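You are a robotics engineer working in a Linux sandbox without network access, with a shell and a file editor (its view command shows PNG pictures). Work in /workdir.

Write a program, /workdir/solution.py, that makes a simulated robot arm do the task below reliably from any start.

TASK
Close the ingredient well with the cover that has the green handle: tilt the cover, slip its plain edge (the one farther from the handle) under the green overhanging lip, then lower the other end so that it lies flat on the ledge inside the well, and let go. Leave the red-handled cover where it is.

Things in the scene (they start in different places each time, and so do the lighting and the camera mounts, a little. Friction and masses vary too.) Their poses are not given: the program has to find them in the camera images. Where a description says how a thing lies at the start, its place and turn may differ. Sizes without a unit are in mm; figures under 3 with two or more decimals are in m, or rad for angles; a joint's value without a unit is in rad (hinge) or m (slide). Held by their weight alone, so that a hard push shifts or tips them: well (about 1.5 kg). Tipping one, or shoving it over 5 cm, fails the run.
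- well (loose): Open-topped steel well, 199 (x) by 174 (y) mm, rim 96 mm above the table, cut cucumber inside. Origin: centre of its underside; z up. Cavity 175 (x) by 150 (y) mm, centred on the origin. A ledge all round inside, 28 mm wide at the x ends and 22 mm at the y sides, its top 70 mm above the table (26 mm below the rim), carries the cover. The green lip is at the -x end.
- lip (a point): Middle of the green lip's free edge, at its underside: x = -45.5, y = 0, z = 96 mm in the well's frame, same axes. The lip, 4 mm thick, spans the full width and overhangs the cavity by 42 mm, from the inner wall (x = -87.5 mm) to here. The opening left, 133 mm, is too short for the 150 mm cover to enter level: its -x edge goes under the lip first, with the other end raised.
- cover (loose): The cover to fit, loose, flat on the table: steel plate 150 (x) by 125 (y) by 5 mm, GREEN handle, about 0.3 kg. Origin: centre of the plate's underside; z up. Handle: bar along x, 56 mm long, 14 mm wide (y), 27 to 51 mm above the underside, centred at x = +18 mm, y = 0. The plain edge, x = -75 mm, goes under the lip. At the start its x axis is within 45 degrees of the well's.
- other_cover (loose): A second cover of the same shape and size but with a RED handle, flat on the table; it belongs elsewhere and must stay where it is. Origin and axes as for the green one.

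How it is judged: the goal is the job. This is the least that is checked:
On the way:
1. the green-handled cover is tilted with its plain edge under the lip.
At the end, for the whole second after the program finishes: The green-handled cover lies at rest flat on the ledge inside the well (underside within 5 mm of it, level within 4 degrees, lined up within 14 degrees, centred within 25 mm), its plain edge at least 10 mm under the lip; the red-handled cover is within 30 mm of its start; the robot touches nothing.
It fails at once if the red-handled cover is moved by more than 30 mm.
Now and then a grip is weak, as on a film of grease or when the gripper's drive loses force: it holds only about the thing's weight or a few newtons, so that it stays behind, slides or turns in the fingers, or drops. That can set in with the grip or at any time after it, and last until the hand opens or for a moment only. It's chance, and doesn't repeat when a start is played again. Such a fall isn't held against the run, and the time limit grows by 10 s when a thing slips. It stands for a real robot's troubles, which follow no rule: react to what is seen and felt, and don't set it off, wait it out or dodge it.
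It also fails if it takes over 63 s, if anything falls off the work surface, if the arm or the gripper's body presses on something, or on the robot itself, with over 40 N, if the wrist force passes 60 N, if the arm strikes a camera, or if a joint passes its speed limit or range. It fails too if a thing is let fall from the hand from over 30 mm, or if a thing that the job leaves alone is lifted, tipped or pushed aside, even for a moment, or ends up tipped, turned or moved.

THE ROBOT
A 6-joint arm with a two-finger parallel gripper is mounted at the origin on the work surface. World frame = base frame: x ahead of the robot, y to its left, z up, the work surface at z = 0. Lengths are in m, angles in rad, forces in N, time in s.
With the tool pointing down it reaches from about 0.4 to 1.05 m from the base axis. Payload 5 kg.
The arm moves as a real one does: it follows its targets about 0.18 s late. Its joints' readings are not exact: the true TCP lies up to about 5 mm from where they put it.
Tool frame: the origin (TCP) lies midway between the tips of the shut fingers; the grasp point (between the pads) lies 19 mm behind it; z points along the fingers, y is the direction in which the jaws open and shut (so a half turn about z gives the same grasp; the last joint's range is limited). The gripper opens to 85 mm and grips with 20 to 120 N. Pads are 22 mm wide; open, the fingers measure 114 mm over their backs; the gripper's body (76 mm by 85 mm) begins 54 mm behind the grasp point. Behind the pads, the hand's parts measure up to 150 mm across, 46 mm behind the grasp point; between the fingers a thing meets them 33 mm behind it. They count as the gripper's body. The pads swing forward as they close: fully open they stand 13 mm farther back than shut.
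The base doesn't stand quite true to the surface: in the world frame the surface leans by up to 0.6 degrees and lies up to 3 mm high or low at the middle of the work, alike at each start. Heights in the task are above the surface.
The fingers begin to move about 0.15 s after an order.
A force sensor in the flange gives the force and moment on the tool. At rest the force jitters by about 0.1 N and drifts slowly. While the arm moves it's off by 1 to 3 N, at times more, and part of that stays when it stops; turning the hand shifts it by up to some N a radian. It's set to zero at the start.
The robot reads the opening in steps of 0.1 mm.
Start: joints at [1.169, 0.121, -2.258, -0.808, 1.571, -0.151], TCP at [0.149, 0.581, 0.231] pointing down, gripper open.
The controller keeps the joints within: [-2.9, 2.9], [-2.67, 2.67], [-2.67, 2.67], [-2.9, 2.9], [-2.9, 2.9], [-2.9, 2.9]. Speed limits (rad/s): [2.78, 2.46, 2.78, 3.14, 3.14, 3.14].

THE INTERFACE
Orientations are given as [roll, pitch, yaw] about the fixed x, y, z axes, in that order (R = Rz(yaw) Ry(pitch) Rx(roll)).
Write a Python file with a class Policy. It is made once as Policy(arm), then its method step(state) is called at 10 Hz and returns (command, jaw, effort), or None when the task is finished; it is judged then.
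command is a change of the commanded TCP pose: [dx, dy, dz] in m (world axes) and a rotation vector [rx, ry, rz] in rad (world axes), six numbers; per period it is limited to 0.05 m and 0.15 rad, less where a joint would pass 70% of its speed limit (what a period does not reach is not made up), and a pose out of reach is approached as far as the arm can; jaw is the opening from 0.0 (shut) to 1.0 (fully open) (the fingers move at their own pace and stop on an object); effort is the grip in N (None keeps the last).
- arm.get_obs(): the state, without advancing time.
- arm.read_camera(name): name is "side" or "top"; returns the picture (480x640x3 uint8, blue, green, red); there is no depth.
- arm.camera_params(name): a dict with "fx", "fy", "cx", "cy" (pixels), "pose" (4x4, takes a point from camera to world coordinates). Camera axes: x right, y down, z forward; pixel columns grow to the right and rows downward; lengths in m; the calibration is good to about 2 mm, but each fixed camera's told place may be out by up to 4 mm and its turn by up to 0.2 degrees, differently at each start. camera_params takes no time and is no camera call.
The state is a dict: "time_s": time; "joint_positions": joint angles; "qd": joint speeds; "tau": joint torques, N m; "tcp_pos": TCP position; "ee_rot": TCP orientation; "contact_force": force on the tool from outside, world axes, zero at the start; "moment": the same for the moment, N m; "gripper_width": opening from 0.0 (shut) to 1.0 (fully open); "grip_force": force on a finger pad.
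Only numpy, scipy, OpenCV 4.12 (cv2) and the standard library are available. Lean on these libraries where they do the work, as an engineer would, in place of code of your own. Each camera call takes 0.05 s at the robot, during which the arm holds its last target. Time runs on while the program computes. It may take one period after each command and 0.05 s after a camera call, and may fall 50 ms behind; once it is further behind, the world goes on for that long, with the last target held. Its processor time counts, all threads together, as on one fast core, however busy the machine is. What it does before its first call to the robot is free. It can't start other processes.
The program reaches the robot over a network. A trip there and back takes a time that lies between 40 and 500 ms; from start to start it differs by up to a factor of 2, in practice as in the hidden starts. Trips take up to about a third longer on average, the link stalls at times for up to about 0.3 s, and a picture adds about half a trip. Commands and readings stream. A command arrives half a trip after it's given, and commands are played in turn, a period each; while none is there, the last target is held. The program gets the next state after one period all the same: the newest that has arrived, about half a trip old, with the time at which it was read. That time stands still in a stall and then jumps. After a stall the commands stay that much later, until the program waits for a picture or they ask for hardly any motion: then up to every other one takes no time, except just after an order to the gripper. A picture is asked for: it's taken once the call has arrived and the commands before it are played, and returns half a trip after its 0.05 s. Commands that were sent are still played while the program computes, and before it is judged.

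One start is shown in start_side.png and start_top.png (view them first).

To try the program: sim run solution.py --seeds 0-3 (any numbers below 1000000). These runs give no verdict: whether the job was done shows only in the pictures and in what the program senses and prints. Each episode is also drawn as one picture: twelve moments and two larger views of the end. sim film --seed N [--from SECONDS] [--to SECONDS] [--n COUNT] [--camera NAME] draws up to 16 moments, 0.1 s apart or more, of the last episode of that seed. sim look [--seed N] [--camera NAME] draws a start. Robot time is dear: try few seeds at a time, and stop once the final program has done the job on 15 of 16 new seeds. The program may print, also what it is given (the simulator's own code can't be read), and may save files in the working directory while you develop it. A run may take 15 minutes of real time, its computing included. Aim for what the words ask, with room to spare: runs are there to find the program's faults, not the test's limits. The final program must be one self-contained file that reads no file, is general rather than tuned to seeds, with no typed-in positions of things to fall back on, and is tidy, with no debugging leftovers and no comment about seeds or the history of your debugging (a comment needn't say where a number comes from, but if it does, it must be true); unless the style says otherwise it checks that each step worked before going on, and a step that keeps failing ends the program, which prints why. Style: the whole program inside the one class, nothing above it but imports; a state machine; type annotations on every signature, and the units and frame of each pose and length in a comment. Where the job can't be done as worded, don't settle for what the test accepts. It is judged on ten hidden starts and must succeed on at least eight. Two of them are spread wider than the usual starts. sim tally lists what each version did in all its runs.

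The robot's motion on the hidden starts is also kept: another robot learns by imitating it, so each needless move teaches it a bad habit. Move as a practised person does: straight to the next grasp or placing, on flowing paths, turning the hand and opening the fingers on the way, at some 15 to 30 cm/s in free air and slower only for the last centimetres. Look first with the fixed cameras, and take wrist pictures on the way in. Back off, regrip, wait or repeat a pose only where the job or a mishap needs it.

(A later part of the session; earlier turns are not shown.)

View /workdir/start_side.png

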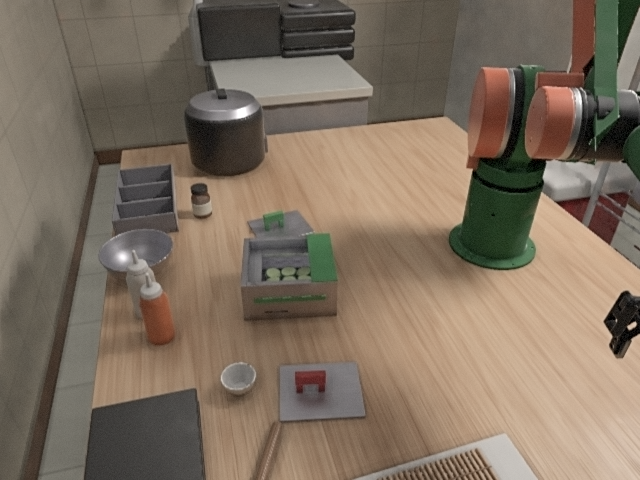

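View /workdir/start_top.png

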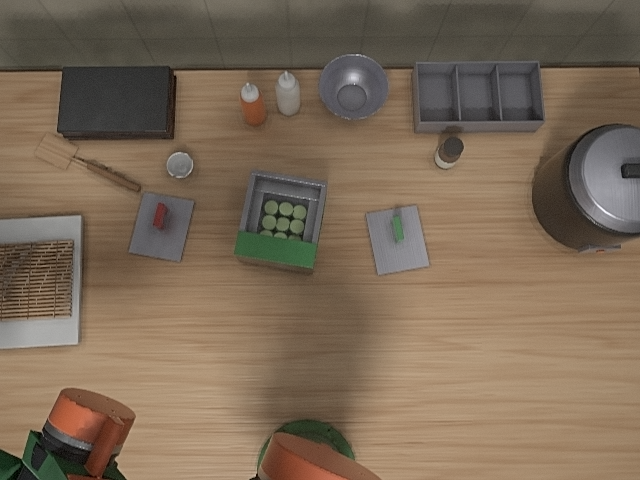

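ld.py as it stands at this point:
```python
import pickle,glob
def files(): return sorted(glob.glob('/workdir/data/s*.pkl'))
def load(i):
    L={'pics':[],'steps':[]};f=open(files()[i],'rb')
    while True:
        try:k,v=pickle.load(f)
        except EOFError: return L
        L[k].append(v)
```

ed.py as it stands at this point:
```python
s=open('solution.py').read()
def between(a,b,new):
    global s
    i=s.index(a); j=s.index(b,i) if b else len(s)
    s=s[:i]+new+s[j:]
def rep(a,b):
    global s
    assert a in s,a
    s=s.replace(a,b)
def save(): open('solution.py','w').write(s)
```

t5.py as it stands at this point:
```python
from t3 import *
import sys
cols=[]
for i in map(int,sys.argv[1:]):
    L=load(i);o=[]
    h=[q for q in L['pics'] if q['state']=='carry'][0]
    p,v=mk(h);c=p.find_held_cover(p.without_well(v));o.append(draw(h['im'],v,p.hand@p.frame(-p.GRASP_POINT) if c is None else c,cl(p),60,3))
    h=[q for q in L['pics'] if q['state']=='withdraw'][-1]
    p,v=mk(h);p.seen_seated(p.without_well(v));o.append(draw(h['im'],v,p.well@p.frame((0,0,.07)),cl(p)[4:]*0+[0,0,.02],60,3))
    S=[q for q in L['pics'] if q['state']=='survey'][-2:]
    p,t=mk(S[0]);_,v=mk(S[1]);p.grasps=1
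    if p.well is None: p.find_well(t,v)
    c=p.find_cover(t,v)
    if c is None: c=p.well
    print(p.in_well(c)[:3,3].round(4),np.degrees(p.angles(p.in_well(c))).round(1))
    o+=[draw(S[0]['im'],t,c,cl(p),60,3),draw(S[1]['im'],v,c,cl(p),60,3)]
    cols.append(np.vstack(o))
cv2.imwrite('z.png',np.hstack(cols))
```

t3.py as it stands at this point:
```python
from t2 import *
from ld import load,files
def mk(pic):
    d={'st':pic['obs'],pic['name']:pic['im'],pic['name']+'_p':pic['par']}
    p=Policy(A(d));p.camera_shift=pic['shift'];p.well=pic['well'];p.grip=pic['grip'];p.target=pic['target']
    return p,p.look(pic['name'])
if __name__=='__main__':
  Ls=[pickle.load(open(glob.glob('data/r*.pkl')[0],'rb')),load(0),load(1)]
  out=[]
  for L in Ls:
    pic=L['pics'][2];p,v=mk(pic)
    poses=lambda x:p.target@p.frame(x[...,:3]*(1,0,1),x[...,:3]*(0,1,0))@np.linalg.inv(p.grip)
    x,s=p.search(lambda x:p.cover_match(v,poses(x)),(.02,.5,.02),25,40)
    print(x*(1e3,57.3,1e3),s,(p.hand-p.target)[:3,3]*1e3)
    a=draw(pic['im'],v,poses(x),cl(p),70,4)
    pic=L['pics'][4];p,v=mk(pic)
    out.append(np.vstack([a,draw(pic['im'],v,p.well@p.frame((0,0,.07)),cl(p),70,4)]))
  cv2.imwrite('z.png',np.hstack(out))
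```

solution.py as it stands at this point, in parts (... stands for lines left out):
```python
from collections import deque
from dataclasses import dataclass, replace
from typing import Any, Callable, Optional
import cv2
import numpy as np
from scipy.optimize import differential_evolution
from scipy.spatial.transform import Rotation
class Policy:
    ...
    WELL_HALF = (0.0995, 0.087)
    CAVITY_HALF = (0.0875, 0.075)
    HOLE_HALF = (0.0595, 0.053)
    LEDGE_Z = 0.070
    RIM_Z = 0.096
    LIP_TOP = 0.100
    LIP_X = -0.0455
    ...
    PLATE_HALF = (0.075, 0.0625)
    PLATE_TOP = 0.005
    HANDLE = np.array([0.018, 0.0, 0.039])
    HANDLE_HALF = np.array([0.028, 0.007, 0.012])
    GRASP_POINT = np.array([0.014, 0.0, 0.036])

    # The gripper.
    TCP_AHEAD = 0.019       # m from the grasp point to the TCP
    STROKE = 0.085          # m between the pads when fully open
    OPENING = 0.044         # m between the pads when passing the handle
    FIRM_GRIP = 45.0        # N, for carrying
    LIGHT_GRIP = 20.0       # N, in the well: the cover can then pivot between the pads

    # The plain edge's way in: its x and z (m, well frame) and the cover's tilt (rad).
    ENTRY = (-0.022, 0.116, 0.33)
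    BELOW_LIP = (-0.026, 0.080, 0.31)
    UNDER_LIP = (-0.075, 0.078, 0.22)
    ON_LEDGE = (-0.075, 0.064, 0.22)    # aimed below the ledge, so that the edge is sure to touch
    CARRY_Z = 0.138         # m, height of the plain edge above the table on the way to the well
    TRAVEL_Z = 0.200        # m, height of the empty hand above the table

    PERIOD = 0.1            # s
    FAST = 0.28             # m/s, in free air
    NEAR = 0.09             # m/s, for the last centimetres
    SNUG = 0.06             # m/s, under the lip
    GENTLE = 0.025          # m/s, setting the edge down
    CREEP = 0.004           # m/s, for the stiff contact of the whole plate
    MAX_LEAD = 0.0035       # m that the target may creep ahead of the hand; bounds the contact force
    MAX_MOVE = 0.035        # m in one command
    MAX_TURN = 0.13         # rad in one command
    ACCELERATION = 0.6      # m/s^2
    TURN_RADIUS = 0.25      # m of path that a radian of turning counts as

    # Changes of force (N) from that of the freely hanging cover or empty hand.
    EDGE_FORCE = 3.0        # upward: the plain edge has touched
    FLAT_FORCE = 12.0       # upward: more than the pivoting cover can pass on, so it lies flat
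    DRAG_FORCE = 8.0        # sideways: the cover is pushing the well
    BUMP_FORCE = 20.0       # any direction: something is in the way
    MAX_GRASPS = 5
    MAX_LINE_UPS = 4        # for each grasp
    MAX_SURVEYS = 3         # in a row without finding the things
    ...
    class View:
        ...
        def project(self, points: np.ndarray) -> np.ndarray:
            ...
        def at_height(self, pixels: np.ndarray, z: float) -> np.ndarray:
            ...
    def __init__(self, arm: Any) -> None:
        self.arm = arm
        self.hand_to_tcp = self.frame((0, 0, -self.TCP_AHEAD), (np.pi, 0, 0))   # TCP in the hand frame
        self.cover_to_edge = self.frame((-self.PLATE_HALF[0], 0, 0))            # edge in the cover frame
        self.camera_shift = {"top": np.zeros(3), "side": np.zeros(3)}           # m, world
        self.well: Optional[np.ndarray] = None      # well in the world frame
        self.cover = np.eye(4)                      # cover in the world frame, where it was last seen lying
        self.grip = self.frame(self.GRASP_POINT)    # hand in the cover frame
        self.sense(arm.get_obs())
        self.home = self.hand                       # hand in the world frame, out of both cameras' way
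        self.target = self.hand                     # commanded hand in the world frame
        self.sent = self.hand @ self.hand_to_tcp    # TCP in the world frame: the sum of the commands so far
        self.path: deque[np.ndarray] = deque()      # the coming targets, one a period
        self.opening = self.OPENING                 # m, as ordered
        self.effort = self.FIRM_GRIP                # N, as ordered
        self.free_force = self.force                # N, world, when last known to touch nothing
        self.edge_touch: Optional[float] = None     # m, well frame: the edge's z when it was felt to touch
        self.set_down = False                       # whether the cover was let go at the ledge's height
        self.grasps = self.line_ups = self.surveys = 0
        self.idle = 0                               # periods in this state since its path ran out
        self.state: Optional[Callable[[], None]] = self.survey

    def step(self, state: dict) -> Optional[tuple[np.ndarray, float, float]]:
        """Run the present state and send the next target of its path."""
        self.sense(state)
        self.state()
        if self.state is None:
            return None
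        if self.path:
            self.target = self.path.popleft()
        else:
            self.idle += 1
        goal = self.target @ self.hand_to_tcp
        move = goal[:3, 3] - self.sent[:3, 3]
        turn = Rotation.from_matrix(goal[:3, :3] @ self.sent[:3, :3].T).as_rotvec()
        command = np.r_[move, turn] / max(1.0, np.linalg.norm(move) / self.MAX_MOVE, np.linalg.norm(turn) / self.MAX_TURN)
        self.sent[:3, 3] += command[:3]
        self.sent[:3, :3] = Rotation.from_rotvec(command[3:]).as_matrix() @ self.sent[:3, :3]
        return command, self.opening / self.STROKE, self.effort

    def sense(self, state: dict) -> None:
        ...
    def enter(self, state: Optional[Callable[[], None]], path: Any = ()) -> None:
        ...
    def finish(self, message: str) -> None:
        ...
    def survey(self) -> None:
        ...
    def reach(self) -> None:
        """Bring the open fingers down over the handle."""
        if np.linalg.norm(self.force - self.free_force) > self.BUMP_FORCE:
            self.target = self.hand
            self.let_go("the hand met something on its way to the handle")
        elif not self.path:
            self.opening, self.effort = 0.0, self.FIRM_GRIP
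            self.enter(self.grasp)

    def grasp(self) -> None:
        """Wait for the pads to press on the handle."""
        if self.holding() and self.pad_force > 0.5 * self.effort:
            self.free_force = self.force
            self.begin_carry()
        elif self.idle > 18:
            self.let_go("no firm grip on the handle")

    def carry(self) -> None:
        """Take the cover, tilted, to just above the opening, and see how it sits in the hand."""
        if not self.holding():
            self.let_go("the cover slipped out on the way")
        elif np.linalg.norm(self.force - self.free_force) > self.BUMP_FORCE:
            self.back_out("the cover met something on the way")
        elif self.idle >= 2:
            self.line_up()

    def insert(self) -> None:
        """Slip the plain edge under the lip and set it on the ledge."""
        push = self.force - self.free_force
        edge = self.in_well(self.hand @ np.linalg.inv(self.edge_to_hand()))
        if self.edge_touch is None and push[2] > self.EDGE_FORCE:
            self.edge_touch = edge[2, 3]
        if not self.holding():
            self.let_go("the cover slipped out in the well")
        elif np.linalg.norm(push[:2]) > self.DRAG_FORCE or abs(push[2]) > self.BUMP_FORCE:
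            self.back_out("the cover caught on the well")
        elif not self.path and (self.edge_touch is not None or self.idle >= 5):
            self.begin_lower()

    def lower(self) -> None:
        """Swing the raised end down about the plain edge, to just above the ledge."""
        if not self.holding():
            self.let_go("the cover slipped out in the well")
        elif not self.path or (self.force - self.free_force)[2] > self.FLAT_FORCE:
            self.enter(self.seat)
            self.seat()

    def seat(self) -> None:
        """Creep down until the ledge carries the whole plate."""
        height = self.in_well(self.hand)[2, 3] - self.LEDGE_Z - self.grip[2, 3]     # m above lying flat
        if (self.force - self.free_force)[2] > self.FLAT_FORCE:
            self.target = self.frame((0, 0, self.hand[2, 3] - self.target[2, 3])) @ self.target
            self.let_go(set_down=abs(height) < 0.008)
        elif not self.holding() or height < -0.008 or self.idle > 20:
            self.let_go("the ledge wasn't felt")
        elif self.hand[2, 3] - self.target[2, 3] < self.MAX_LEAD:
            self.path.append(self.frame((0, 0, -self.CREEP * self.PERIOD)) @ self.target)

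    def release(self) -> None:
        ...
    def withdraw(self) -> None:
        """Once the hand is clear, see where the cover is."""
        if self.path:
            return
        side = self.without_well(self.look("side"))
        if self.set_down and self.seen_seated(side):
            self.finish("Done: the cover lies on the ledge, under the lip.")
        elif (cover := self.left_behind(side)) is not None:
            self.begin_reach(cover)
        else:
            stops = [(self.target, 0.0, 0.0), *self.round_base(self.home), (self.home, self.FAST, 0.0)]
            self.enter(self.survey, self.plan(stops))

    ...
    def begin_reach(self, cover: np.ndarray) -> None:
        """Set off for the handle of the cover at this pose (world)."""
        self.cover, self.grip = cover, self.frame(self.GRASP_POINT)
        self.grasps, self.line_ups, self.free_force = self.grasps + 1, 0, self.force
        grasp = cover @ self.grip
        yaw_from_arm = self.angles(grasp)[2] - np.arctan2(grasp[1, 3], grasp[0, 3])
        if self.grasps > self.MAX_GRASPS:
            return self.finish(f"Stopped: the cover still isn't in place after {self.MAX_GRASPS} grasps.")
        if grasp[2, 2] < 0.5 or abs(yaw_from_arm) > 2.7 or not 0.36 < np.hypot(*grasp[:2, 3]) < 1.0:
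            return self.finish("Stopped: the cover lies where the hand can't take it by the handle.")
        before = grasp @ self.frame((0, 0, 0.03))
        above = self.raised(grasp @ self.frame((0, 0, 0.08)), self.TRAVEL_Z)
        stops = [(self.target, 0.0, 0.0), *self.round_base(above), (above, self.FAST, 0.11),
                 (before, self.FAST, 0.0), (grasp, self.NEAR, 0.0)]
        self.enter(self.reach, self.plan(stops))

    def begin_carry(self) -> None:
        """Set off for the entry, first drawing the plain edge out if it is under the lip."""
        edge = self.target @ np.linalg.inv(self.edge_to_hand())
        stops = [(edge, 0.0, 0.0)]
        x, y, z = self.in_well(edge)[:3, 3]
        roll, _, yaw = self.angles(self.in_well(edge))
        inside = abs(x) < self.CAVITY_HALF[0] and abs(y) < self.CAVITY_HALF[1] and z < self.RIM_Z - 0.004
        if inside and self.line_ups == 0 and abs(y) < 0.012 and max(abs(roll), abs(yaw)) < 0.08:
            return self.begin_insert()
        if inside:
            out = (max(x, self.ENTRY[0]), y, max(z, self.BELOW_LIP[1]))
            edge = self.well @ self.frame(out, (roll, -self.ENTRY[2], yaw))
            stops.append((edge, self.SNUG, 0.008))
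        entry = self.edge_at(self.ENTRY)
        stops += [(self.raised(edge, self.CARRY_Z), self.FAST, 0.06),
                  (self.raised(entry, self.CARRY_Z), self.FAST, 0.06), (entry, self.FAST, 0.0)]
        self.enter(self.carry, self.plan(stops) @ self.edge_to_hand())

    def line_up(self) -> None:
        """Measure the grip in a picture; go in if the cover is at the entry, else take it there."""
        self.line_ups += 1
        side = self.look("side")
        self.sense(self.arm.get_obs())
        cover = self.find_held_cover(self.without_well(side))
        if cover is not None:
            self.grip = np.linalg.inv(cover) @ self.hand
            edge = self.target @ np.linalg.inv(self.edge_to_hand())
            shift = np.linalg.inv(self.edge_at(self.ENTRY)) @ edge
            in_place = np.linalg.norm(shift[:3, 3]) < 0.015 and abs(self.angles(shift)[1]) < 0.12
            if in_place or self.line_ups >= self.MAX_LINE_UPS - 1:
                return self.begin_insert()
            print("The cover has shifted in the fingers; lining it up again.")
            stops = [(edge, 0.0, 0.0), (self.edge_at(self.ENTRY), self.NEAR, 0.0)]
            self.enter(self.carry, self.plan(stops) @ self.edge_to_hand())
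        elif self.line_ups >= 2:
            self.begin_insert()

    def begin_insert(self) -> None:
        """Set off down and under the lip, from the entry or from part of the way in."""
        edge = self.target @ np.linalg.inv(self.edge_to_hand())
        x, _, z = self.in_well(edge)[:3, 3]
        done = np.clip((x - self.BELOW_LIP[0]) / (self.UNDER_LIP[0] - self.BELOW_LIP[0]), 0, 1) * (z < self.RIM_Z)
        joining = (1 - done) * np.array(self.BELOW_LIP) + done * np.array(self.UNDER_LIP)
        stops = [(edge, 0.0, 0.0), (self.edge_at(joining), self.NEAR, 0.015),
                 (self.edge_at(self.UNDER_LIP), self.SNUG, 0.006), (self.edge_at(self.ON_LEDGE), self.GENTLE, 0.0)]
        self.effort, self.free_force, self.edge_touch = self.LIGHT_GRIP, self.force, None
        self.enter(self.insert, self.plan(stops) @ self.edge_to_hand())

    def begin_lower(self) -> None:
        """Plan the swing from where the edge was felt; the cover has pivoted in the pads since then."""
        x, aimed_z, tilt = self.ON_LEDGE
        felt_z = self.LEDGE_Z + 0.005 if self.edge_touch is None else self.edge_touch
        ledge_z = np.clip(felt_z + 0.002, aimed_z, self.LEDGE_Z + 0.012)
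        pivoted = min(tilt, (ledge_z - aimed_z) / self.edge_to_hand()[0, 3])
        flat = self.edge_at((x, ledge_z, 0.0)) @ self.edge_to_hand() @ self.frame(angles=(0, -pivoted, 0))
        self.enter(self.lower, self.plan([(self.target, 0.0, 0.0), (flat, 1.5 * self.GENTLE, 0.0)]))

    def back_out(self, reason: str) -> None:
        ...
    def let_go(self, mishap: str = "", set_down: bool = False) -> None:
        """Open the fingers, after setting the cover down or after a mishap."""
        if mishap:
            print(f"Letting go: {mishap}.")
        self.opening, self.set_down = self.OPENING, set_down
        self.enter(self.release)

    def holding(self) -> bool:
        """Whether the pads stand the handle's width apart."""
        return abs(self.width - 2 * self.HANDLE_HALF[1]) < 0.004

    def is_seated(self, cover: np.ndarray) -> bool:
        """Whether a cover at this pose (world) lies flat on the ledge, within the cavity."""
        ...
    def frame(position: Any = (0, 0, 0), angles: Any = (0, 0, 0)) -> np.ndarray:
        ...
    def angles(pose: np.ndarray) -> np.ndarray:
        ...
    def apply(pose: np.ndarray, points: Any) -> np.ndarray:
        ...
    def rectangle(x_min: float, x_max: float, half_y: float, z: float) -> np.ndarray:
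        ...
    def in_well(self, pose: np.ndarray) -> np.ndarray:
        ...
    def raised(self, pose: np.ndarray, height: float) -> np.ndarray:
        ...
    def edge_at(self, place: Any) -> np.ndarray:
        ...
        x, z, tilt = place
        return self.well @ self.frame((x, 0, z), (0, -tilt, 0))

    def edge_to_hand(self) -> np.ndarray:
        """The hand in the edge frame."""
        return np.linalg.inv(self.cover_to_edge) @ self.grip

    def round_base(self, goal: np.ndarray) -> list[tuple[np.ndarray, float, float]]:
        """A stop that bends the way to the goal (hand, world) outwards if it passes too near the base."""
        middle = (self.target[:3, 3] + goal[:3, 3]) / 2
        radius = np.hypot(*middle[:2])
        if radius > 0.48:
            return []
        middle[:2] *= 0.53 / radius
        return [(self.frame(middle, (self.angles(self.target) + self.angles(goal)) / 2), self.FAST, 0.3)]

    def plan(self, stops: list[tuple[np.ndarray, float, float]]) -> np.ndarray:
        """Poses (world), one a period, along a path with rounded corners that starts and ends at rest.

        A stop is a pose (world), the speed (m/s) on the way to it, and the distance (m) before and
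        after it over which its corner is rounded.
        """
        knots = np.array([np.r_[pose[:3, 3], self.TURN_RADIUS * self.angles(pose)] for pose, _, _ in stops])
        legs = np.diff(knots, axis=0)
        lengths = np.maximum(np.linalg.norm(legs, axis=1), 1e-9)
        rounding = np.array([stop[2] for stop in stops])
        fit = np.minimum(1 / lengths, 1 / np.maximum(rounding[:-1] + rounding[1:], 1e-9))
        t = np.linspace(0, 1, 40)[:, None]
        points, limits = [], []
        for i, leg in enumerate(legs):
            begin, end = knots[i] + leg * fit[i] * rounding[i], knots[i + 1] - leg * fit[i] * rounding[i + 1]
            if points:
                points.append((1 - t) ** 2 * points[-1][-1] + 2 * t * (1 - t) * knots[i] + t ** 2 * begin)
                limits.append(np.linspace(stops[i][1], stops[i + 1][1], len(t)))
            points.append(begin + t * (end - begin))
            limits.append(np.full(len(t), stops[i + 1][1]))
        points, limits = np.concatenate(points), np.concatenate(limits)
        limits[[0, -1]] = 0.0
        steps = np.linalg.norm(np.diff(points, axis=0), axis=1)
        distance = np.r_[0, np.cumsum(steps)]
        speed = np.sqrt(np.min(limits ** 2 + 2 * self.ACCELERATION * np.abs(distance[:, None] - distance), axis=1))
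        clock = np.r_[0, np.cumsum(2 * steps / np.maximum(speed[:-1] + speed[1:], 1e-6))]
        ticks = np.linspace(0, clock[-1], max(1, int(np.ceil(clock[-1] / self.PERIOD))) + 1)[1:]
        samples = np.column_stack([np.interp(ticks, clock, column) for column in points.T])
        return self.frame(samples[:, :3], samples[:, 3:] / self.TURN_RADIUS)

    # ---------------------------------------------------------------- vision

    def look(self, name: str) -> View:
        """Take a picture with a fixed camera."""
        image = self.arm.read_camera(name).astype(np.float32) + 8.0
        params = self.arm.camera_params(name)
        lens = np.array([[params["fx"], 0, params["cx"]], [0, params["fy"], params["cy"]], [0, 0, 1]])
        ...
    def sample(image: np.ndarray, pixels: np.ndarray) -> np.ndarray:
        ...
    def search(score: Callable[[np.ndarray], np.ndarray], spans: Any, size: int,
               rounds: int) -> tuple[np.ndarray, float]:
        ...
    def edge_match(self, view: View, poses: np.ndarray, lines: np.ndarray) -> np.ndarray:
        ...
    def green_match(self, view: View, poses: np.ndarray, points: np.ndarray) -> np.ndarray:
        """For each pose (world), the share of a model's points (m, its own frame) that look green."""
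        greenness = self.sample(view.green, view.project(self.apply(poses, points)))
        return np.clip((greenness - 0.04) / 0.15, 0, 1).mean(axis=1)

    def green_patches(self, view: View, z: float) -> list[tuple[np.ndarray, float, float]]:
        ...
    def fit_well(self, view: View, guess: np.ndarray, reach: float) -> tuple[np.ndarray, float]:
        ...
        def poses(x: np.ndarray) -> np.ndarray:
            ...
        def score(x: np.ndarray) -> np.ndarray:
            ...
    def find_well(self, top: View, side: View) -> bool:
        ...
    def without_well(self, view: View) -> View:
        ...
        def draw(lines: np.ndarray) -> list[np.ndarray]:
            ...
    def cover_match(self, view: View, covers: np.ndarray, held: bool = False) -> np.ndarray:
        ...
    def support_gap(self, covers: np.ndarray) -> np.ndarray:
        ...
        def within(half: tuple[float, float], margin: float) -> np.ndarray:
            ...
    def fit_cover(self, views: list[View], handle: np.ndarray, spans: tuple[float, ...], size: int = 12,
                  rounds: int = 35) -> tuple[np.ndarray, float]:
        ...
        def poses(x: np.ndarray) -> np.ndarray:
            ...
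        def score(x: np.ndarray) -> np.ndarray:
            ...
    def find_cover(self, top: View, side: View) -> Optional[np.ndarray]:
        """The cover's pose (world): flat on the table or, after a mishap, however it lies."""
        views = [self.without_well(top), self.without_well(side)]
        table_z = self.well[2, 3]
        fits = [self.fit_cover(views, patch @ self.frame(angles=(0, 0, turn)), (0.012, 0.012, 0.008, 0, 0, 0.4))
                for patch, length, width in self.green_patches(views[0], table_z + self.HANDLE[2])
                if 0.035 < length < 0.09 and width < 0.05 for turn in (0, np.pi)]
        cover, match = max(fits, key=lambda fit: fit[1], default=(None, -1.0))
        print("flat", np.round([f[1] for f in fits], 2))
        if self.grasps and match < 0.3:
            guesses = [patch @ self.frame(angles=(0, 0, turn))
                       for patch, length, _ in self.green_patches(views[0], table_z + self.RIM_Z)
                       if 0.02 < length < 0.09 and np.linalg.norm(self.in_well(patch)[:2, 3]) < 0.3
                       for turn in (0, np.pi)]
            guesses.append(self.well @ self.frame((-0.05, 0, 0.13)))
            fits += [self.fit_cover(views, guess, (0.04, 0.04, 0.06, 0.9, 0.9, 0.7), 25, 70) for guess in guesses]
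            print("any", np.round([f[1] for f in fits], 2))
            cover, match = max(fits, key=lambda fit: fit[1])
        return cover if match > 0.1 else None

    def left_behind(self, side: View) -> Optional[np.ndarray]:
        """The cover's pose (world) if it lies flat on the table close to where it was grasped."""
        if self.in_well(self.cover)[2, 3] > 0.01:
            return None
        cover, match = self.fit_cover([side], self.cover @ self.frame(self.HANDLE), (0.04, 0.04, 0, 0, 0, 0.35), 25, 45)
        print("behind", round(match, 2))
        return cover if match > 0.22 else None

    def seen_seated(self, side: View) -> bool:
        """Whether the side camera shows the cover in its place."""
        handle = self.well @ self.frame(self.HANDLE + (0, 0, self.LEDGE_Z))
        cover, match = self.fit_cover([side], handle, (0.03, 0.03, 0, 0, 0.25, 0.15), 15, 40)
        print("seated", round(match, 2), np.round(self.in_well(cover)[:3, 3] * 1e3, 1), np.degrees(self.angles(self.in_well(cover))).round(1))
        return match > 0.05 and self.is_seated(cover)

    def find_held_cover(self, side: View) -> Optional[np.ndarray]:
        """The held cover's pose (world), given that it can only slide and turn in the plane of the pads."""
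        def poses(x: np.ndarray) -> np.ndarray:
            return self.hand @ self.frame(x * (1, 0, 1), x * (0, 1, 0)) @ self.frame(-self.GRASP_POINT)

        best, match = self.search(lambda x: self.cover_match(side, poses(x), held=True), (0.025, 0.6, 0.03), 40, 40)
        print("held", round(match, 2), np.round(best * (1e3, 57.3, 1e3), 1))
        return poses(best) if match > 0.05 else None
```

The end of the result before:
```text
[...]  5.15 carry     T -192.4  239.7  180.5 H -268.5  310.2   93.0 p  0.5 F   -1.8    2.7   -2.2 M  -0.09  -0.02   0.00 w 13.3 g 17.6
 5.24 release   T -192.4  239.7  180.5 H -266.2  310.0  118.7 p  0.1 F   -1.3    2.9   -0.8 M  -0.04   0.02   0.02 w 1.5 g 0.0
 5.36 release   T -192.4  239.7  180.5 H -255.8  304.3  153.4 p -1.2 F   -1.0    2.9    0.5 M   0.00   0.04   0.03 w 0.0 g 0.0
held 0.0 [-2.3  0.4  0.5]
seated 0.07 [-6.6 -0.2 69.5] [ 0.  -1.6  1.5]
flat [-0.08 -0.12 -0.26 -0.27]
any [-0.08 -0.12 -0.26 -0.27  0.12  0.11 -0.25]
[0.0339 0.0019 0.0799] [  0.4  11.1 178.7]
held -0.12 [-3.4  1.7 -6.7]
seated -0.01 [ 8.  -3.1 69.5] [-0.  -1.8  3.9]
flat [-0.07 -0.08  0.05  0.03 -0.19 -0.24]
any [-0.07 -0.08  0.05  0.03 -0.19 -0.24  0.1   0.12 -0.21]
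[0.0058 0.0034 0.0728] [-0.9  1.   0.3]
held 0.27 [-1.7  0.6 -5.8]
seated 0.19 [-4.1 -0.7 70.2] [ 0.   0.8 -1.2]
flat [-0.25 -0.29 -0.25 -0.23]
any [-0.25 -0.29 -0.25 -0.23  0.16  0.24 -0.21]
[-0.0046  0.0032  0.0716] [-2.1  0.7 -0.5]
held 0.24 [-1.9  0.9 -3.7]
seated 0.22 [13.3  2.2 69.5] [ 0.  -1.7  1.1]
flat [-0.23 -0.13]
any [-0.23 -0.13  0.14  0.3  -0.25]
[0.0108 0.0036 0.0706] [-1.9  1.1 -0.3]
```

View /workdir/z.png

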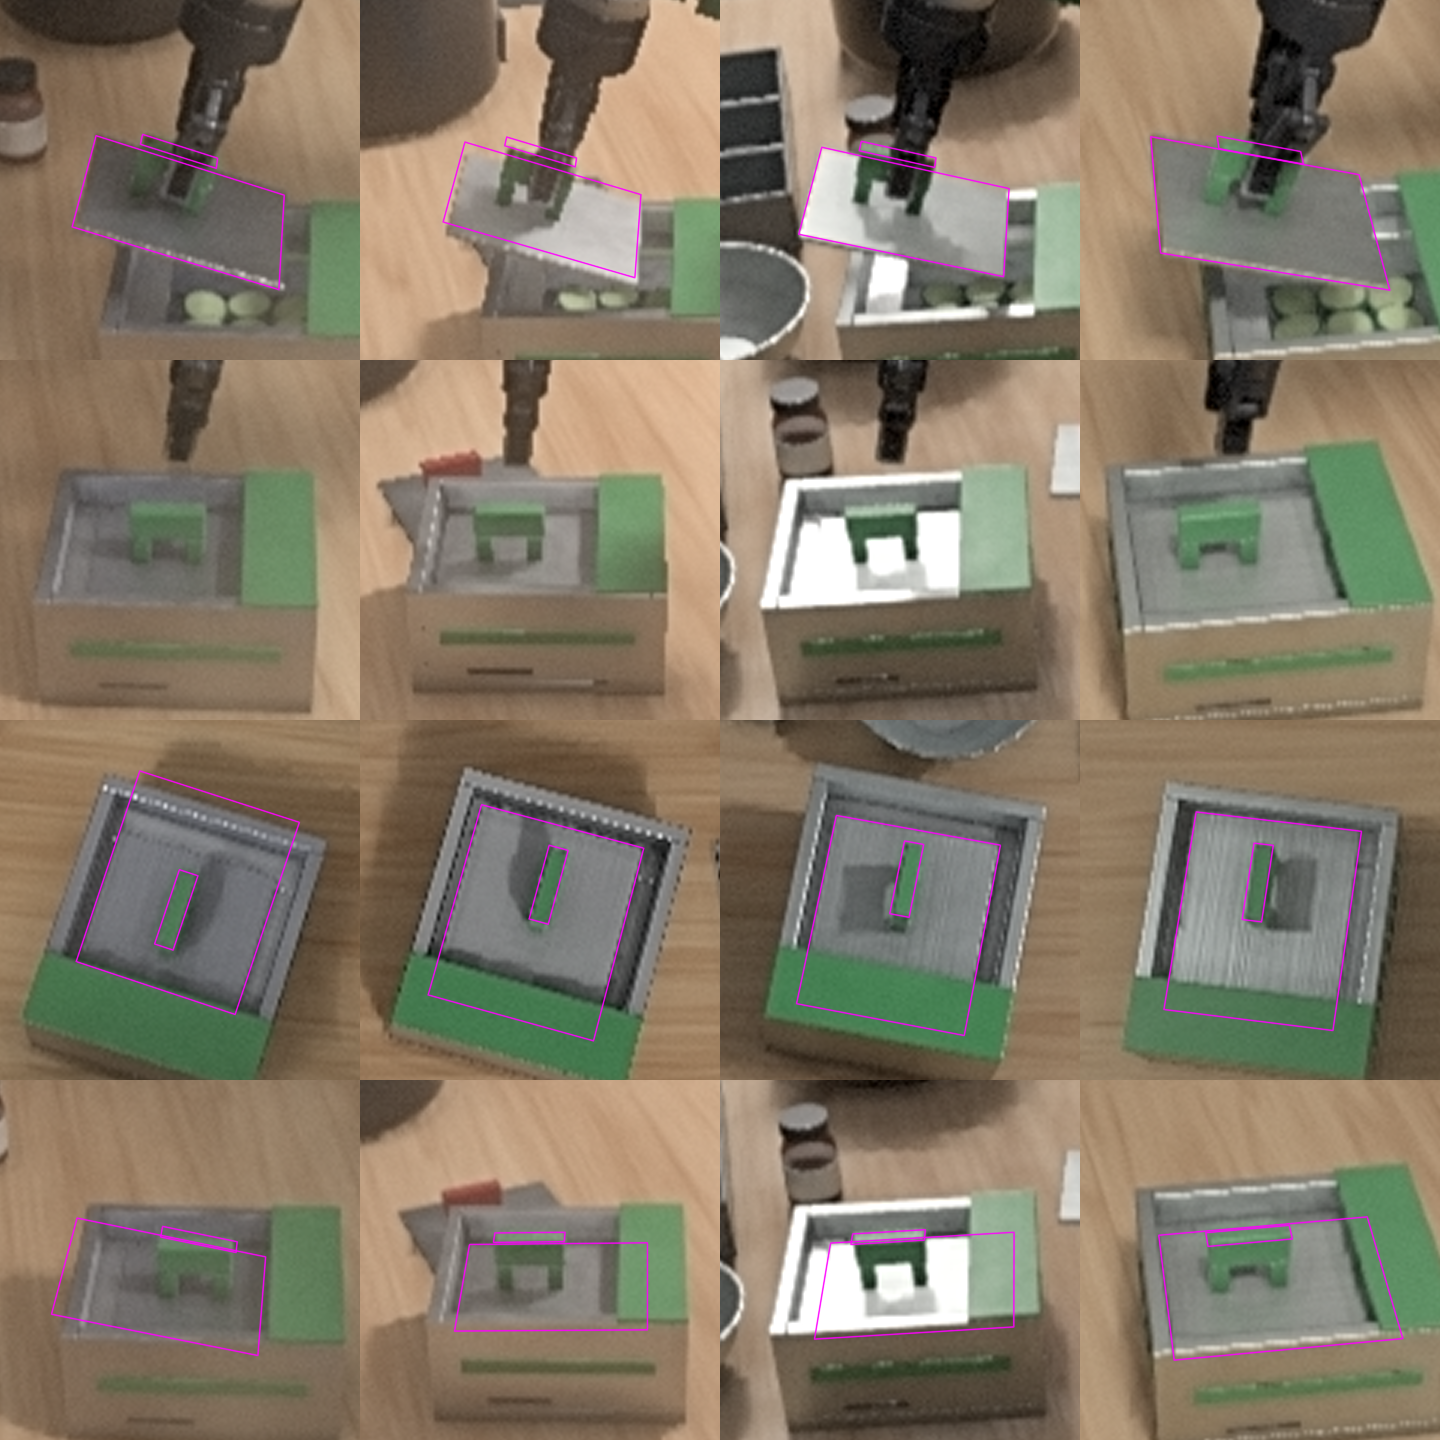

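```bash
cd /workdir; python3 - <<'E'
from ld import *
import numpy as np
np.set_printoptions(precision=2,suppress=True,linewidth=200)
L=load(-4)
for s in L['steps'][:70:2]:
    st=s['st'];print('%.2f'%st['time_s'],s['state'],s['target'][:3,3]*1e3,s['hand'][:3,3]*1e3,'r %.0f'%(1e3*np.hypot(*s['hand'][:2,3])),st['joint_positions'],st['qd'])
E
```

```text
0.00 reach [151.19 578.92 249.93] [148.9  581.2  250.12] r 600 [ 1.17  0.12 -2.26 -0.81  1.57 -0.15] [ 0.  0.  0. -0. -0. -0.]
1.03 reach [165.47 564.65 248.74] [148.92 581.22 250.3 ] r 600 [ 1.17  0.12 -2.26 -0.81  1.57 -0.15] [ 0. -0. -0.  0.  0. -0.]
1.23 reach [194.75 535.44 246.29] [150.41 580.94 251.19] r 600 [ 1.17  0.12 -2.26 -0.81  1.57 -0.15] [-0.05 -0.03 -0.03 -0.02 -0.    0.02]
1.43 reach [229.58 500.67 243.38] [159.61 571.33 249.75] r 593 [ 1.15  0.11 -2.28 -0.81  1.57 -0.14] [-0.18 -0.1  -0.16 -0.04  0.    0.05]
1.62 reach [264.37 465.86 240.47] [183.19 547.3  247.38] r 577 [ 1.09  0.08 -2.32 -0.82  1.57 -0.13] [-0.36 -0.19 -0.25 -0.06 -0.    0.07]
1.83 reach [297.5  429.62 237.54] [217.87 512.93 245.23] r 557 [ 1.01  0.04 -2.37 -0.84  1.57 -0.12] [-0.43 -0.18 -0.24 -0.06 -0.    0.06]
2.03 reach [327.7  391.04 234.59] [252.54 478.22 242.5 ] r 541 [ 0.92  0.01 -2.41 -0.85  1.57 -0.11] [-0.46 -0.14 -0.19 -0.05 -0.    0.04]
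2.23 reach [354.63 350.17 231.62] [284.91 444.09 239.54] r 528 [ 0.83 -0.02 -2.45 -0.86  1.57 -0.1 ] [-0.47 -0.12 -0.17 -0.05 -0.    0.03]
2.42 reach [378.04 307.18 228.66] [316.06 406.54 236.46] r 515 [ 0.73 -0.04 -2.48 -0.87  1.57 -0.1 ] [-0.47 -0.11 -0.16 -0.05  0.    0.02]
2.63 reach [397.68 262.23 225.71] [344.51 366.3  233.5 ] r 503 [ 0.64 -0.06 -2.51 -0.88  1.57 -0.09] [-0.49 -0.11 -0.15 -0.05 -0.    0.01]
2.83 reach [413.4  215.58 222.81] [368.22 326.05 230.62] r 492 [ 0.54 -0.09 -2.54 -0.89  1.57 -0.09] [-0.51 -0.1  -0.15 -0.04 -0.    0.  ]
3.01 reach [425.13 167.53 219.96] [387.87 285.71 227.92] r 482 [ 0.45 -0.1  -2.57 -0.9   1.57 -0.09] [-0.52 -0.1  -0.14 -0.04  0.    0.  ]
3.22 reach [432.88 118.36 217.19] [406.27 238.01 224.86] r 471 [ 0.34 -0.12 -2.6  -0.9   1.57 -0.1 ] [-0.53 -0.09 -0.14 -0.04 -0.   -0.04]
3.42 reach [436.79  68.41 214.5 ] [419.62 191.71 222.05] r 461 [ 0.23 -0.14 -2.62 -0.91  1.57 -0.11] [-0.52 -0.08 -0.12 -0.03 -0.   -0.06]
3.63 reach [437.09  17.95 211.9 ] [429.87 139.96 219.07] r 452 [ 0.11 -0.16 -2.65 -0.92  1.57 -0.12] [-0.56 -0.07 -0.11 -0.04  0.   -0.09]
3.83 reach [434.96 -32.72 209.36] [435.42  92.54 216.5 ] r 445 [ 0.01 -0.17 -2.67 -0.93  1.57 -0.14] [-0.57 -0.05 -0.07 -0.02 -0.   -0.11]
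4.03 reach [432.73 -83.41 206.83] [441.83  40.48 216.6 ] r 444 [-0.11 -0.18 -2.67 -0.93  1.57 -0.16] [-0.57 -0.    0.    0.    0.   -0.13]
4.19 reach [ 430.49 -134.05  203.61] [443.66   0.39 216.33] r 444 [-0.2  -0.18 -2.67 -0.93  1.57 -0.19] [-0.57  0.02 -0.   -0.02  0.   -0.13]
4.42 reach [ 428.4  -181.54  185.62] [440.5  -58.33 212.68] r 444 [-0.34 -0.16 -2.67 -0.94  1.57 -0.22] [-0.56  0.12  0.01 -0.08 -0.   -0.12]
4.61 reach [ 427.05 -212.05  142.66] [ 436.84 -103.98  208.74] r 449 [-0.44 -0.13 -2.66 -0.96  1.57 -0.24] [-0.53  0.21  0.1  -0.12  0.   -0.1 ]
4.83 reach [ 426.71 -219.68   93.81] [ 436.21 -160.48  201.59] r 465 [-0.55 -0.05 -2.64 -1.02  1.57 -0.25] [-0.45  0.57  0.1  -0.52  0.   -0.05]
5.03 reach [ 426.71 -219.73   65.95] [ 435.39 -199.12  173.49] r 479 [-0.62  0.11 -2.62 -1.17  1.57 -0.26] [-0.27  1.05  0.07 -0.97 -0.   -0.02]
5.23 reach [ 426.71 -219.73   48.2 ] [ 432.5  -217.04  119.69] r 484 [-0.65  0.35 -2.61 -1.38  1.57 -0.26] [-0.07  1.14  0.08 -0.97 -0.   -0.  ]
5.43 reach [ 426.71 -219.73   37.21] [ 429.4  -217.79   77.32] r 481 [-0.66  0.53 -2.59 -1.53  1.57 -0.26] [-0.01  0.63  0.08 -0.55  0.   -0.  ]
5.62 grasp [ 426.71 -219.73   37.21] [ 430.66 -218.84   59.51] r 483 [-0.66  0.62 -2.58 -1.61  1.57 -0.26] [-0.    0.37  0.07 -0.35 -0.   -0.  ]
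5.83 grasp [ 426.71 -219.73   37.21] [ 431.15 -219.23   44.8 ] r 484 [-0.66  0.69 -2.56 -1.67  1.57 -0.26] [-0.    0.25  0.06 -0.17 -0.   -0.01]
6.03 grasp [ 426.71 -219.73   37.21] [ 431.76 -219.71   40.25] r 484 [-0.66  0.71 -2.56 -1.68  1.57 -0.26] [-0.   -0.01  0.01 -0.02  0.05 -0.  ]
6.22 carry [ 426.71 -219.73   48.45] [ 433.33 -219.99   41.76] r 486 [-0.66  0.71 -2.55 -1.69  1.57 -0.26] [ 0.01 -0.    0.    0.   -0.    0.  ]
6.43 carry [ 426.71 -219.73   82.08] [ 433.59 -219.84   41.42] r 486 [-0.66  0.71 -2.55 -1.69  1.57 -0.26] [ 0.    0.01  0.   -0.01  0.    0.  ]
6.62 carry [ 427.27 -217.7   134.32] [ 432.97 -219.34   42.57] r 485 [-0.66  0.7  -2.56 -1.67  1.57 -0.26] [-0.   -0.21 -0.05  0.23  0.   -0.  ]
6.78 carry [ 436.7  -182.94  174.27] [ 431.82 -218.48   57.46] r 484 [-0.66  0.62 -2.57 -1.61  1.57 -0.26] [ 0.   -0.65 -0.12  0.55 -0.   -0.  ]
7.03 carry [ 450.86 -129.72  181.17] [ 433.11 -218.73  110.64] r 485 [-0.65  0.39 -2.6  -1.4   1.57 -0.26] [ 0.02 -1.13 -0.07  0.92 -0.   -0.  ]
7.22 carry [464.73 -76.32 185.27] [ 437.94 -214.09  151.79] r 487 [-0.64  0.22 -2.61 -1.27  1.57 -0.25] [ 0.19 -0.7  -0.07  0.64  0.02  0.14]
7.43 carry [478.25 -23.   189.27] [ 449.33 -175.39  183.42] r 482 [-0.56  0.11 -2.64 -1.23  1.58 -0.2 ] [ 0.51 -0.28 -0.18 -0.17  0.03  0.33]
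7.63 carry [491.43  30.23 193.15] [ 462.93 -122.25  189.44] r 479 [-0.45  0.11 -2.67 -1.29  1.58 -0.13] [ 0.59  0.18 -0.08 -0.42 -0.    0.4 ]
```

```bash
cd /workdir; cat > fk.py <<'E'
from ld import *
import numpy as np
from scipy.optimize import least_squares
from scipy.spatial.transform import Rotation as R
np.set_printoptions(precision=4,suppress=True,linewidth=200)
S=[s for i in range(len(files())) for s in load(i)['steps']]
Q=np.array([s['st']['joint_positions'] for s in S]);H=np.array([s['hand'] for s in S])
def fk(p,Q):
    q1,q2,q3,q4,q5,q6=Q.T
    a=q2;b=q2-q3;c=b+q4
    e=q5-np.pi/2
    r=p[0]+p[1]*np.sin(a)+p[2]*np.sin(b)+p[3]*np.sin(c)+p[4]*np.cos(c)*np.cos(e)
    z=p[5]+p[1]*np.cos(a)+p[2]*np.cos(b)+p[3]*np.cos(c)-p[4]*np.sin(c)*np.cos(e)
    y=p[6]+p[7]*np.sin(e)
    return np.c_[r*np.cos(q1)-y*np.sin(q1),r*np.sin(q1)+y*np.cos(q1),z]
f=least_squares(lambda p:(fk(p,Q)-H[:,:3,3]).ravel(),[0,.5,.5,.2,.3,.3,0,0]);print(f.x,np.abs(f.fun).max(),f.fun.std())
p=f.x;d=np.sqrt(p[1]**2+p[2]**2+2*p[1]*p[2]*np.cos(2.67));print(d)
for t in (0,.22,.33,.5):
  o=[]
  for z in (.04,.11,.14,.18,.2,.25):
    c=np.pi/2-t
    dz=z-p[5]-p[3]*np.cos(c)+p[4]*np.sin(c)
    o.append(p[0]+np.sqrt(max(d*d-dz*dz,0))+p[3]*np.sin(c)+p[4]*np.cos(c))
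  print(t,np.array(o))
for i in range(len(files())):
    L=load(i)['steps']
    if L: print(i,L[-1]['well'][:3,3],min(s['st']['joint_positions'][2] for s in L))
E
python3 fk.py
```

```text
[0.0012 0.4155 0.4132 0.2564 0.2127 0.3493 0.0903 0.211 ] 0.017151443915334186 0.0006136401770506507
0.19360492411701838
0 [0.4254 0.4494 0.4512 0.4463 0.4405 0.4145]
0.22 [0.4102 0.4704 0.4826 0.4906 0.4914 0.4842]
0.33 [0.3433 0.4637 0.4835 0.4994 0.5038 0.5054]
0.5 [0.3282 0.4098 0.4558 0.4905 0.5018 0.5185]
0 [ 0.5613 -0.095  -0.002 ] -2.5727537270244243
1 [ 0.5066  0.0378 -0.0025] -2.5973586370267463
2 [0.4694 0.1492 0.    ] -2.6705382498920742
3 [ 0.6407 -0.0756 -0.0005] -2.582967585568236
4 [ 0.4725 -0.1151 -0.0019] -2.6705215101967044
5 [ 0.5486  0.009  -0.0028] -2.6608929185424737
```

```bash
cd /workdir; python3 - <<'E'
from ed import *
rep('''    FIRM_GRIP = 45.0        # N, for carrying
    LIGHT_GRIP = 20.0       # N, in the well: the cover can then pivot between the pads
''','''    GRIP = 20.0             # N: holds the cover, yet lets it pivot between the pads on contact

    # The arm (m), fitted to its joint readings.
    SHOULDER_Z = 0.349      # height of joint 2
    FOLDED = 0.194          # joint 2 to joint 4 with the elbow at the end of its range
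    WRIST_LINK = 0.256      # joint 4 to the wrist's centre
    WRIST_ASIDE = 0.090     # the wrist's centre from the plane through the base axis
    HAND_LENGTH = 0.213     # the wrist's centre to the grasp point
    ELBOW_MARGIN = 0.012
''')
rep("        self.effort = self.FIRM_GRIP                # N, as ordered\n","")
rep("self.STROKE, self.effort","self.STROKE, self.GRIP")
rep("self.opening, self.effort = 0.0, self.FIRM_GRIP","self.opening = 0.0")
rep("0.5 * self.effort","0.5 * self.GRIP")
rep("self.effort, self.free_force, self.edge_touch = self.LIGHT_GRIP, self.force, None","self.free_force, self.edge_touch = self.force, None")
rep("(-0.075, 0.064, 0.22)","(-0.075, 0.067, 0.22)")
rep("FAST = 0.28 ","FAST = 0.27 ")
rep("MAX_MOVE = 0.035 ","MAX_MOVE = 0.030 ")
rep('''        if not self.holding():
            self.let_go("the cover slipped out on the way")
        elif np.linalg.norm(self.force - self.free_force) > self.BUMP_FORCE:''','''        lifted = np.linalg.norm((self.hand - self.cover @ self.grip)[:3, 3]) > 0.008
        if not self.holding():
            self.let_go("the cover slipped out on the way")
        elif lifted and np.linalg.norm(self.force - self.free_force) > self.BUMP_FORCE:''')
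rep("elif self.idle >= 2:","elif self.idle >= 1:")
rep('self.let_go("the cover slipped out in the well")','self.let_go("the cover slipped out in the well", set_down=True)')
rep('''self.let_go("the ledge wasn't felt")''','''self.let_go("the ledge wasn't felt", set_down=True)''')
rep("set_down=abs(height) < 0.008","set_down=height < 0.009")
rep("whether the cover was let go at the ledge's height","whether the cover was let go low in the well")
rep('''            stops = [(self.target, 0.0, 0.0), *self.round_base(self.home), (self.home, self.FAST, 0.0)]
            self.enter(self.survey, self.plan(stops))''','''            self.enter(self.survey, self.plan([(self.target, 0.0, 0.0), (self.home, self.FAST, 0.0)]))''')
rep("self.cover, self.grip = cover, self.frame(self.GRASP_POINT)","self.cover, self.grip = cover, self.choose_grip(cover)")
rep('''(self.target, 0.0, 0.0), *self.round_base(above), (above, self.FAST, 0.11),
                 (before,''','''(self.target, 0.0, 0.0), (above, self.FAST, 0.11),
                 (before,''')
rep("self.plan(stops) @ self.edge_to_hand()","self.plan(stops, self.edge_to_hand())")
rep('''            self.let_go("no firm''','''            self.resync()
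            self.let_go("no firm''')
between('        side = self.look("side")\n        self.sense','    def begin_insert','''        side = self.look("side")
        self.sense(self.arm.get_obs())
        self.resync()
        self.grip = np.linalg.inv(self.find_held_cover(self.without_well(side))) @ self.hand
        edge, entry = self.target @ np.linalg.inv(self.edge_to_hand()), self.edge_at(self.ENTRY)
        shift = np.linalg.inv(entry) @ edge
        in_place = np.linalg.norm(shift[:3, 3]) < 0.015 and abs(self.angles(shift)[1]) < 0.12
        if in_place or self.line_ups >= self.MAX_LINE_UPS - 1:
            return self.begin_insert()
        print("The cover has shifted in the fingers; lining it up again.")
        self.enter(self.carry, self.plan([(edge, 0.0, 0.0), (entry, self.NEAR, 0.0)], self.edge_to_hand()))

''')
rep("pivoted = min(tilt, (ledge_z - aimed_z) / self.edge_to_hand()[0, 3])","pivoted = min(tilt, (ledge_z - aimed_z + 0.002) / self.edge_to_hand()[0, 3])     # keeps the edge down")
rep("    def holding(",'''    def resync(self) -> None:
        """With the arm at rest, make up for any motion that the controller left out."""
        if np.linalg.norm((self.hand - self.target)[:3, 3]) > 0.005:
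            self.sent = self.hand @ self.hand_to_tcp

    def holding(''')
between("    def round_base","        knots =",'''    def elbow_slack(self, hands: np.ndarray) -> np.ndarray:
        """For each hand pose (world), how much nearer (m) to the base axis the elbow's range lets it go."""
        axis = hands[..., :3, 2]
        x, y, z = np.moveaxis(hands[..., :3, 3] + self.HAND_LENGTH * axis, -1, 0)
        out = np.sqrt(np.maximum(x ** 2 + y ** 2 - self.WRIST_ASIDE ** 2, 0))
        bearing = np.arctan2(y, x) - np.arctan2(self.WRIST_ASIDE, out)
        lean = np.arctan2(axis[..., 0] * np.cos(bearing) + axis[..., 1] * np.sin(bearing), axis[..., 2])
        rise = z + self.WRIST_LINK * np.sin(lean) - self.SHOULDER_Z
        return out - self.WRIST_LINK * np.cos(lean) - np.sqrt(np.maximum(self.FOLDED ** 2 - rise ** 2, 0))

    def choose_grip(self, cover: np.ndarray) -> np.ndarray:
        """The hand in the frame of the cover (world): upright, or leaning outwards if the elbow needs room."""
        places = [self.edge_at(place) @ np.linalg.inv(self.cover_to_edge) for place in (self.ENTRY, self.UNDER_LIP)]
        covers = np.array([cover, self.raised(cover, self.CARRY_Z), *places])
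        grips = self.frame(self.GRASP_POINT, np.outer(np.linspace(0, 0.4, 9), (0, 1, 0)))
        slack = self.elbow_slack(covers @ grips[:, None]).min(axis=1)
        return grips[np.argmax(np.minimum(slack, 1.5 * self.ELBOW_MARGIN))]

    def bow_outwards(self, points: np.ndarray, hands: np.ndarray) -> None:
        """Bend a path's points (m, world) away from the base until its hand poses (world) leave the elbow room."""
        bearing = np.arctan2(points[:, 1], points[:, 0])
        if abs(bearing[-1] - bearing[0]) > 0.15:
            progress = np.clip((bearing - bearing[0]) / (bearing[-1] - bearing[0]), 0, 1)
            arch = 4 * progress * (1 - progress)
            depth = max(0.0, np.max((self.ELBOW_MARGIN - self.elbow_slack(hands)) / np.maximum(arch, 0.2)))
            points[:, :2] += depth * arch[:, None] * np.c_[np.cos(bearing), np.sin(bearing)]

    def plan(self, stops: list[tuple[np.ndarray, float, float]], hand: np.ndarray = np.eye(4)) -> np.ndarray:
        """Hand poses (world), one a period, along a path with rounded corners that starts and ends at rest.

        A stop is a pose (world), the speed (m/s) on the way to it, and the distance (m) before and
        after it over which its corner is rounded. `hand` is the hand in the frame that the stops place.
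        """
        def hands(rows: np.ndarray) -> np.ndarray:
            return self.frame(rows[:, :3], rows[:, 3:] / self.TURN_RADIUS) @ hand

''')
rep("        limits[[0, -1]] = 0.0\n","        self.bow_outwards(points, hands(points))\n        limits[[0, -1]] = 0.0\n")
between("        ticks =","    # ---------------------------------------------------------------- vision",'''        periods = max(1, int(np.ceil(clock[-1] / self.PERIOD)))
        ticks = np.arange(1, periods + 2) * clock[-1] / periods
        # Averaging neighbouring ticks softens the start and the stop, which would set the arm swinging.
        samples = [np.column_stack([np.interp(ticks - lag * clock[-1] / periods, clock, column) for column in points.T])
                   for lag in (0.0, 0.5, 1.0)]
        return hands(np.mean(samples, axis=0))

''')
rep("(greenness - 0.04) / 0.15","(greenness - 0.03) / 0.11")
between('        table_z = self.well[2, 3]\n','    def left_behind','''        table_z = self.well[2, 3]

        def handles(z: float, shortest: float) -> list[np.ndarray]:
            """Handle-sized green patches (world) at height z (m, world), headed the well's way."""
            return [patch @ self.frame(angles=(0, 0, np.pi * (self.in_well(patch)[0, 0] < 0)))
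                    for patch, length, width in self.green_patches(views[0], z)
                    if shortest < length < 0.09 and width < 0.05]

        turns = (0, np.pi) if self.grasps else (0,)
        fits = [self.fit_cover(views, handle @ self.frame(angles=(0, 0, turn)), (0.012, 0.012, 0.008, 0, 0, 0.4))
                for handle in handles(table_z + self.HANDLE[2], 0.03) for turn in turns]
        cover, match = max(fits, key=lambda fit: fit[1], default=(None, -1.0))
        print("flat", np.round([f[1] for f in fits], 2))
        if self.grasps and match < 0.3:
            guesses = [handle for handle in handles(table_z + self.RIM_Z, 0.02)
                       if np.linalg.norm(self.in_well(handle)[:2, 3]) < 0.3]
            guesses.append(self.well @ self.frame((-0.05, 0, 0.13)))    # over the lip it makes no patch of its own
            fits += [self.fit_cover(views, guess, (0.04, 0.04, 0.06, 0.9, 0.9, 0.7), 25, 70) for guess in guesses]
            print("any", np.round([f[1] for f in fits], 2))
            cover, match = max(fits, key=lambda fit: fit[1])
        return cover if match > (0.05 if self.grasps else 0.15) else None

''')
between('    def find_held_cover',None,'''    def find_held_cover(self, side: View) -> np.ndarray:
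        """The held cover's pose (world), given that it can only slide and turn in the plane of the pads."""
        spans = np.array([0.025, 0.6, 0.03])    # x (m), pitch (rad) and z (m), hand frame

        def poses(x: np.ndarray) -> np.ndarray:
            return self.hand @ self.frame(x * (1, 0, 1), x * (0, 1, 0)) @ np.linalg.inv(self.grip)

        def score(x: np.ndarray) -> np.ndarray:
            return self.cover_match(side, poses(x), held=True) - 0.05 * np.linalg.norm(x / spans, axis=1)

        best, match = self.search(score, spans, 40, 40)
        print("held", round(match, 2), np.round(best * (1e3, 57.3, 1e3), 1))
        return poses(best)
''')
save()
E
python3 t5.py -1 -2 -3 -4
cat > t6.py <<'E'
from t3 import *
# negatives for the seated check, and the elbow model against logged joints
for d in D:
    p=Policy(A(d));top=p.look('top');side=p.look('side');p.find_well(top,side);print(p.seen_seated(p.without_well(side)))
S=[s for i in range(len(files())) for s in load(i)['steps']]
sl=p.elbow_slack(np.array([s['hand'] for s in S]));q=np.array([s['st']['joint_positions'][2] for s in S])
print(np.round(np.sort(sl[q<-2.669])*1e3,1))
for r in (.42,.44,.46,.48,.5,.53):
    p.well=p.frame((r,0,0));c=p.frame((.4,.3,0),(0,0,-.3));g=p.choose_grip(c);p.grip=g
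    print(r,p.angles(g).round(2),[round(float(p.elbow_slack(p.edge_at(e)@p.edge_to_hand())),3) for e in (p.ENTRY,p.UNDER_LIP)],p.elbow_slack(p.raised(c@g,.2)).round(3))
E
python3 t6.py
```

```text
held 0.13 [-2.3  0.4  0.4]
seated 0.15 [-6.4 -0.2 69.5] [ 0.  -1.7  1.4]
flat [-0.14 -0.12 -0.04 -0.02 -0.26 -0.25]
any [-0.14 -0.12 -0.04 -0.02 -0.26 -0.25  0.17 -0.13]
[-0.0058  0.0024  0.0722] [-2.4 -3.5 -2.6]
held -0.12 [-3.4  1.6 -6.7]
seated 0.11 [ 8.1 -3.1 69.5] [-0.  -1.8  3.7]
flat [-0.07 -0.06  0.03  0.05 -0.23 -0.19]
any [-0.07 -0.06  0.03  0.05 -0.23 -0.19  0.19 -0.12]
[0.0056 0.0035 0.0732] [-1.   1.1  0.3]
held 0.31 [-1.6  0.4 -5.5]
seated 0.26 [-4.5  0.2 70.4] [-0.   1.2 -1.1]
flat [-0.28 -0.25 -0.22 -0.23]
any [-0.28 -0.25 -0.22 -0.23  0.28 -0.11]
[-0.0048  0.0031  0.0717] [-2.   0.9 -0.3]
held 0.24 [-1.8  0.7 -3.5]
seated 0.22 [13.3  2.1 69.5] [ 0.  -1.6  1.1]
flat [-0.24 -0.28 -0.11 -0.21]
any [-0.24 -0.28 -0.11 -0.21  0.31 -0.15]
[0.0109 0.0039 0.0708] [-2.2  1.1 -0.2]
seated -0.34 [-19.3  29.8  68.3] [ 0.  -6.1  0.8]
False
seated -0.3 [25.5 29.6 71. ] [0.  2.9 0.9]
False
seated -0.4 [-15.3  26.9  67.2] [  0.  -11.5   3.8]
False
seated -0.36 [-13.3   4.9  69.6] [ 0.  -1.4  1.1]
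False
seated -0.3 [-15.3  13.8  73.1] [-0.   8.5 -0. ]
False
seated -0.37 [14.6 -1.2 71.5] [0.  4.3 0. ]
False
seated -0.38 [14.5  5.9 70.2] [-0.   0.6 -0. ]
False
seated -0.35 [-1.8  3.1 69.1] [ 0.  -3.1  4.4]
False
seated -0.31 [-21.1  29.   67.3] [  0.  -10.7   5. ]
False
seated -0.34 [14.4  3.4 69.4] [ 0.  -1.8 -0.1]
False
[1.1 1.1 1.1 1.1 1.2 1.2 1.2 1.2 1.2 1.2 1.2 1.2 1.2 1.3 1.3 1.4 1.4 1.6]
0.42 [0.  0.4 0. ] [0.037, 0.011] 0.168
0.44 [0.  0.4 0. ] [0.057, 0.031] 0.168
0.46 [0.  0.3 0. ] [0.049, 0.024] 0.136
0.48 [0.  0.2 0. ] [0.047, 0.021] 0.108
0.5 [0.   0.05 0.  ] [0.046, 0.019] 0.071
0.53 [0. 0. 0.] [0.074, 0.046] 0.061
```

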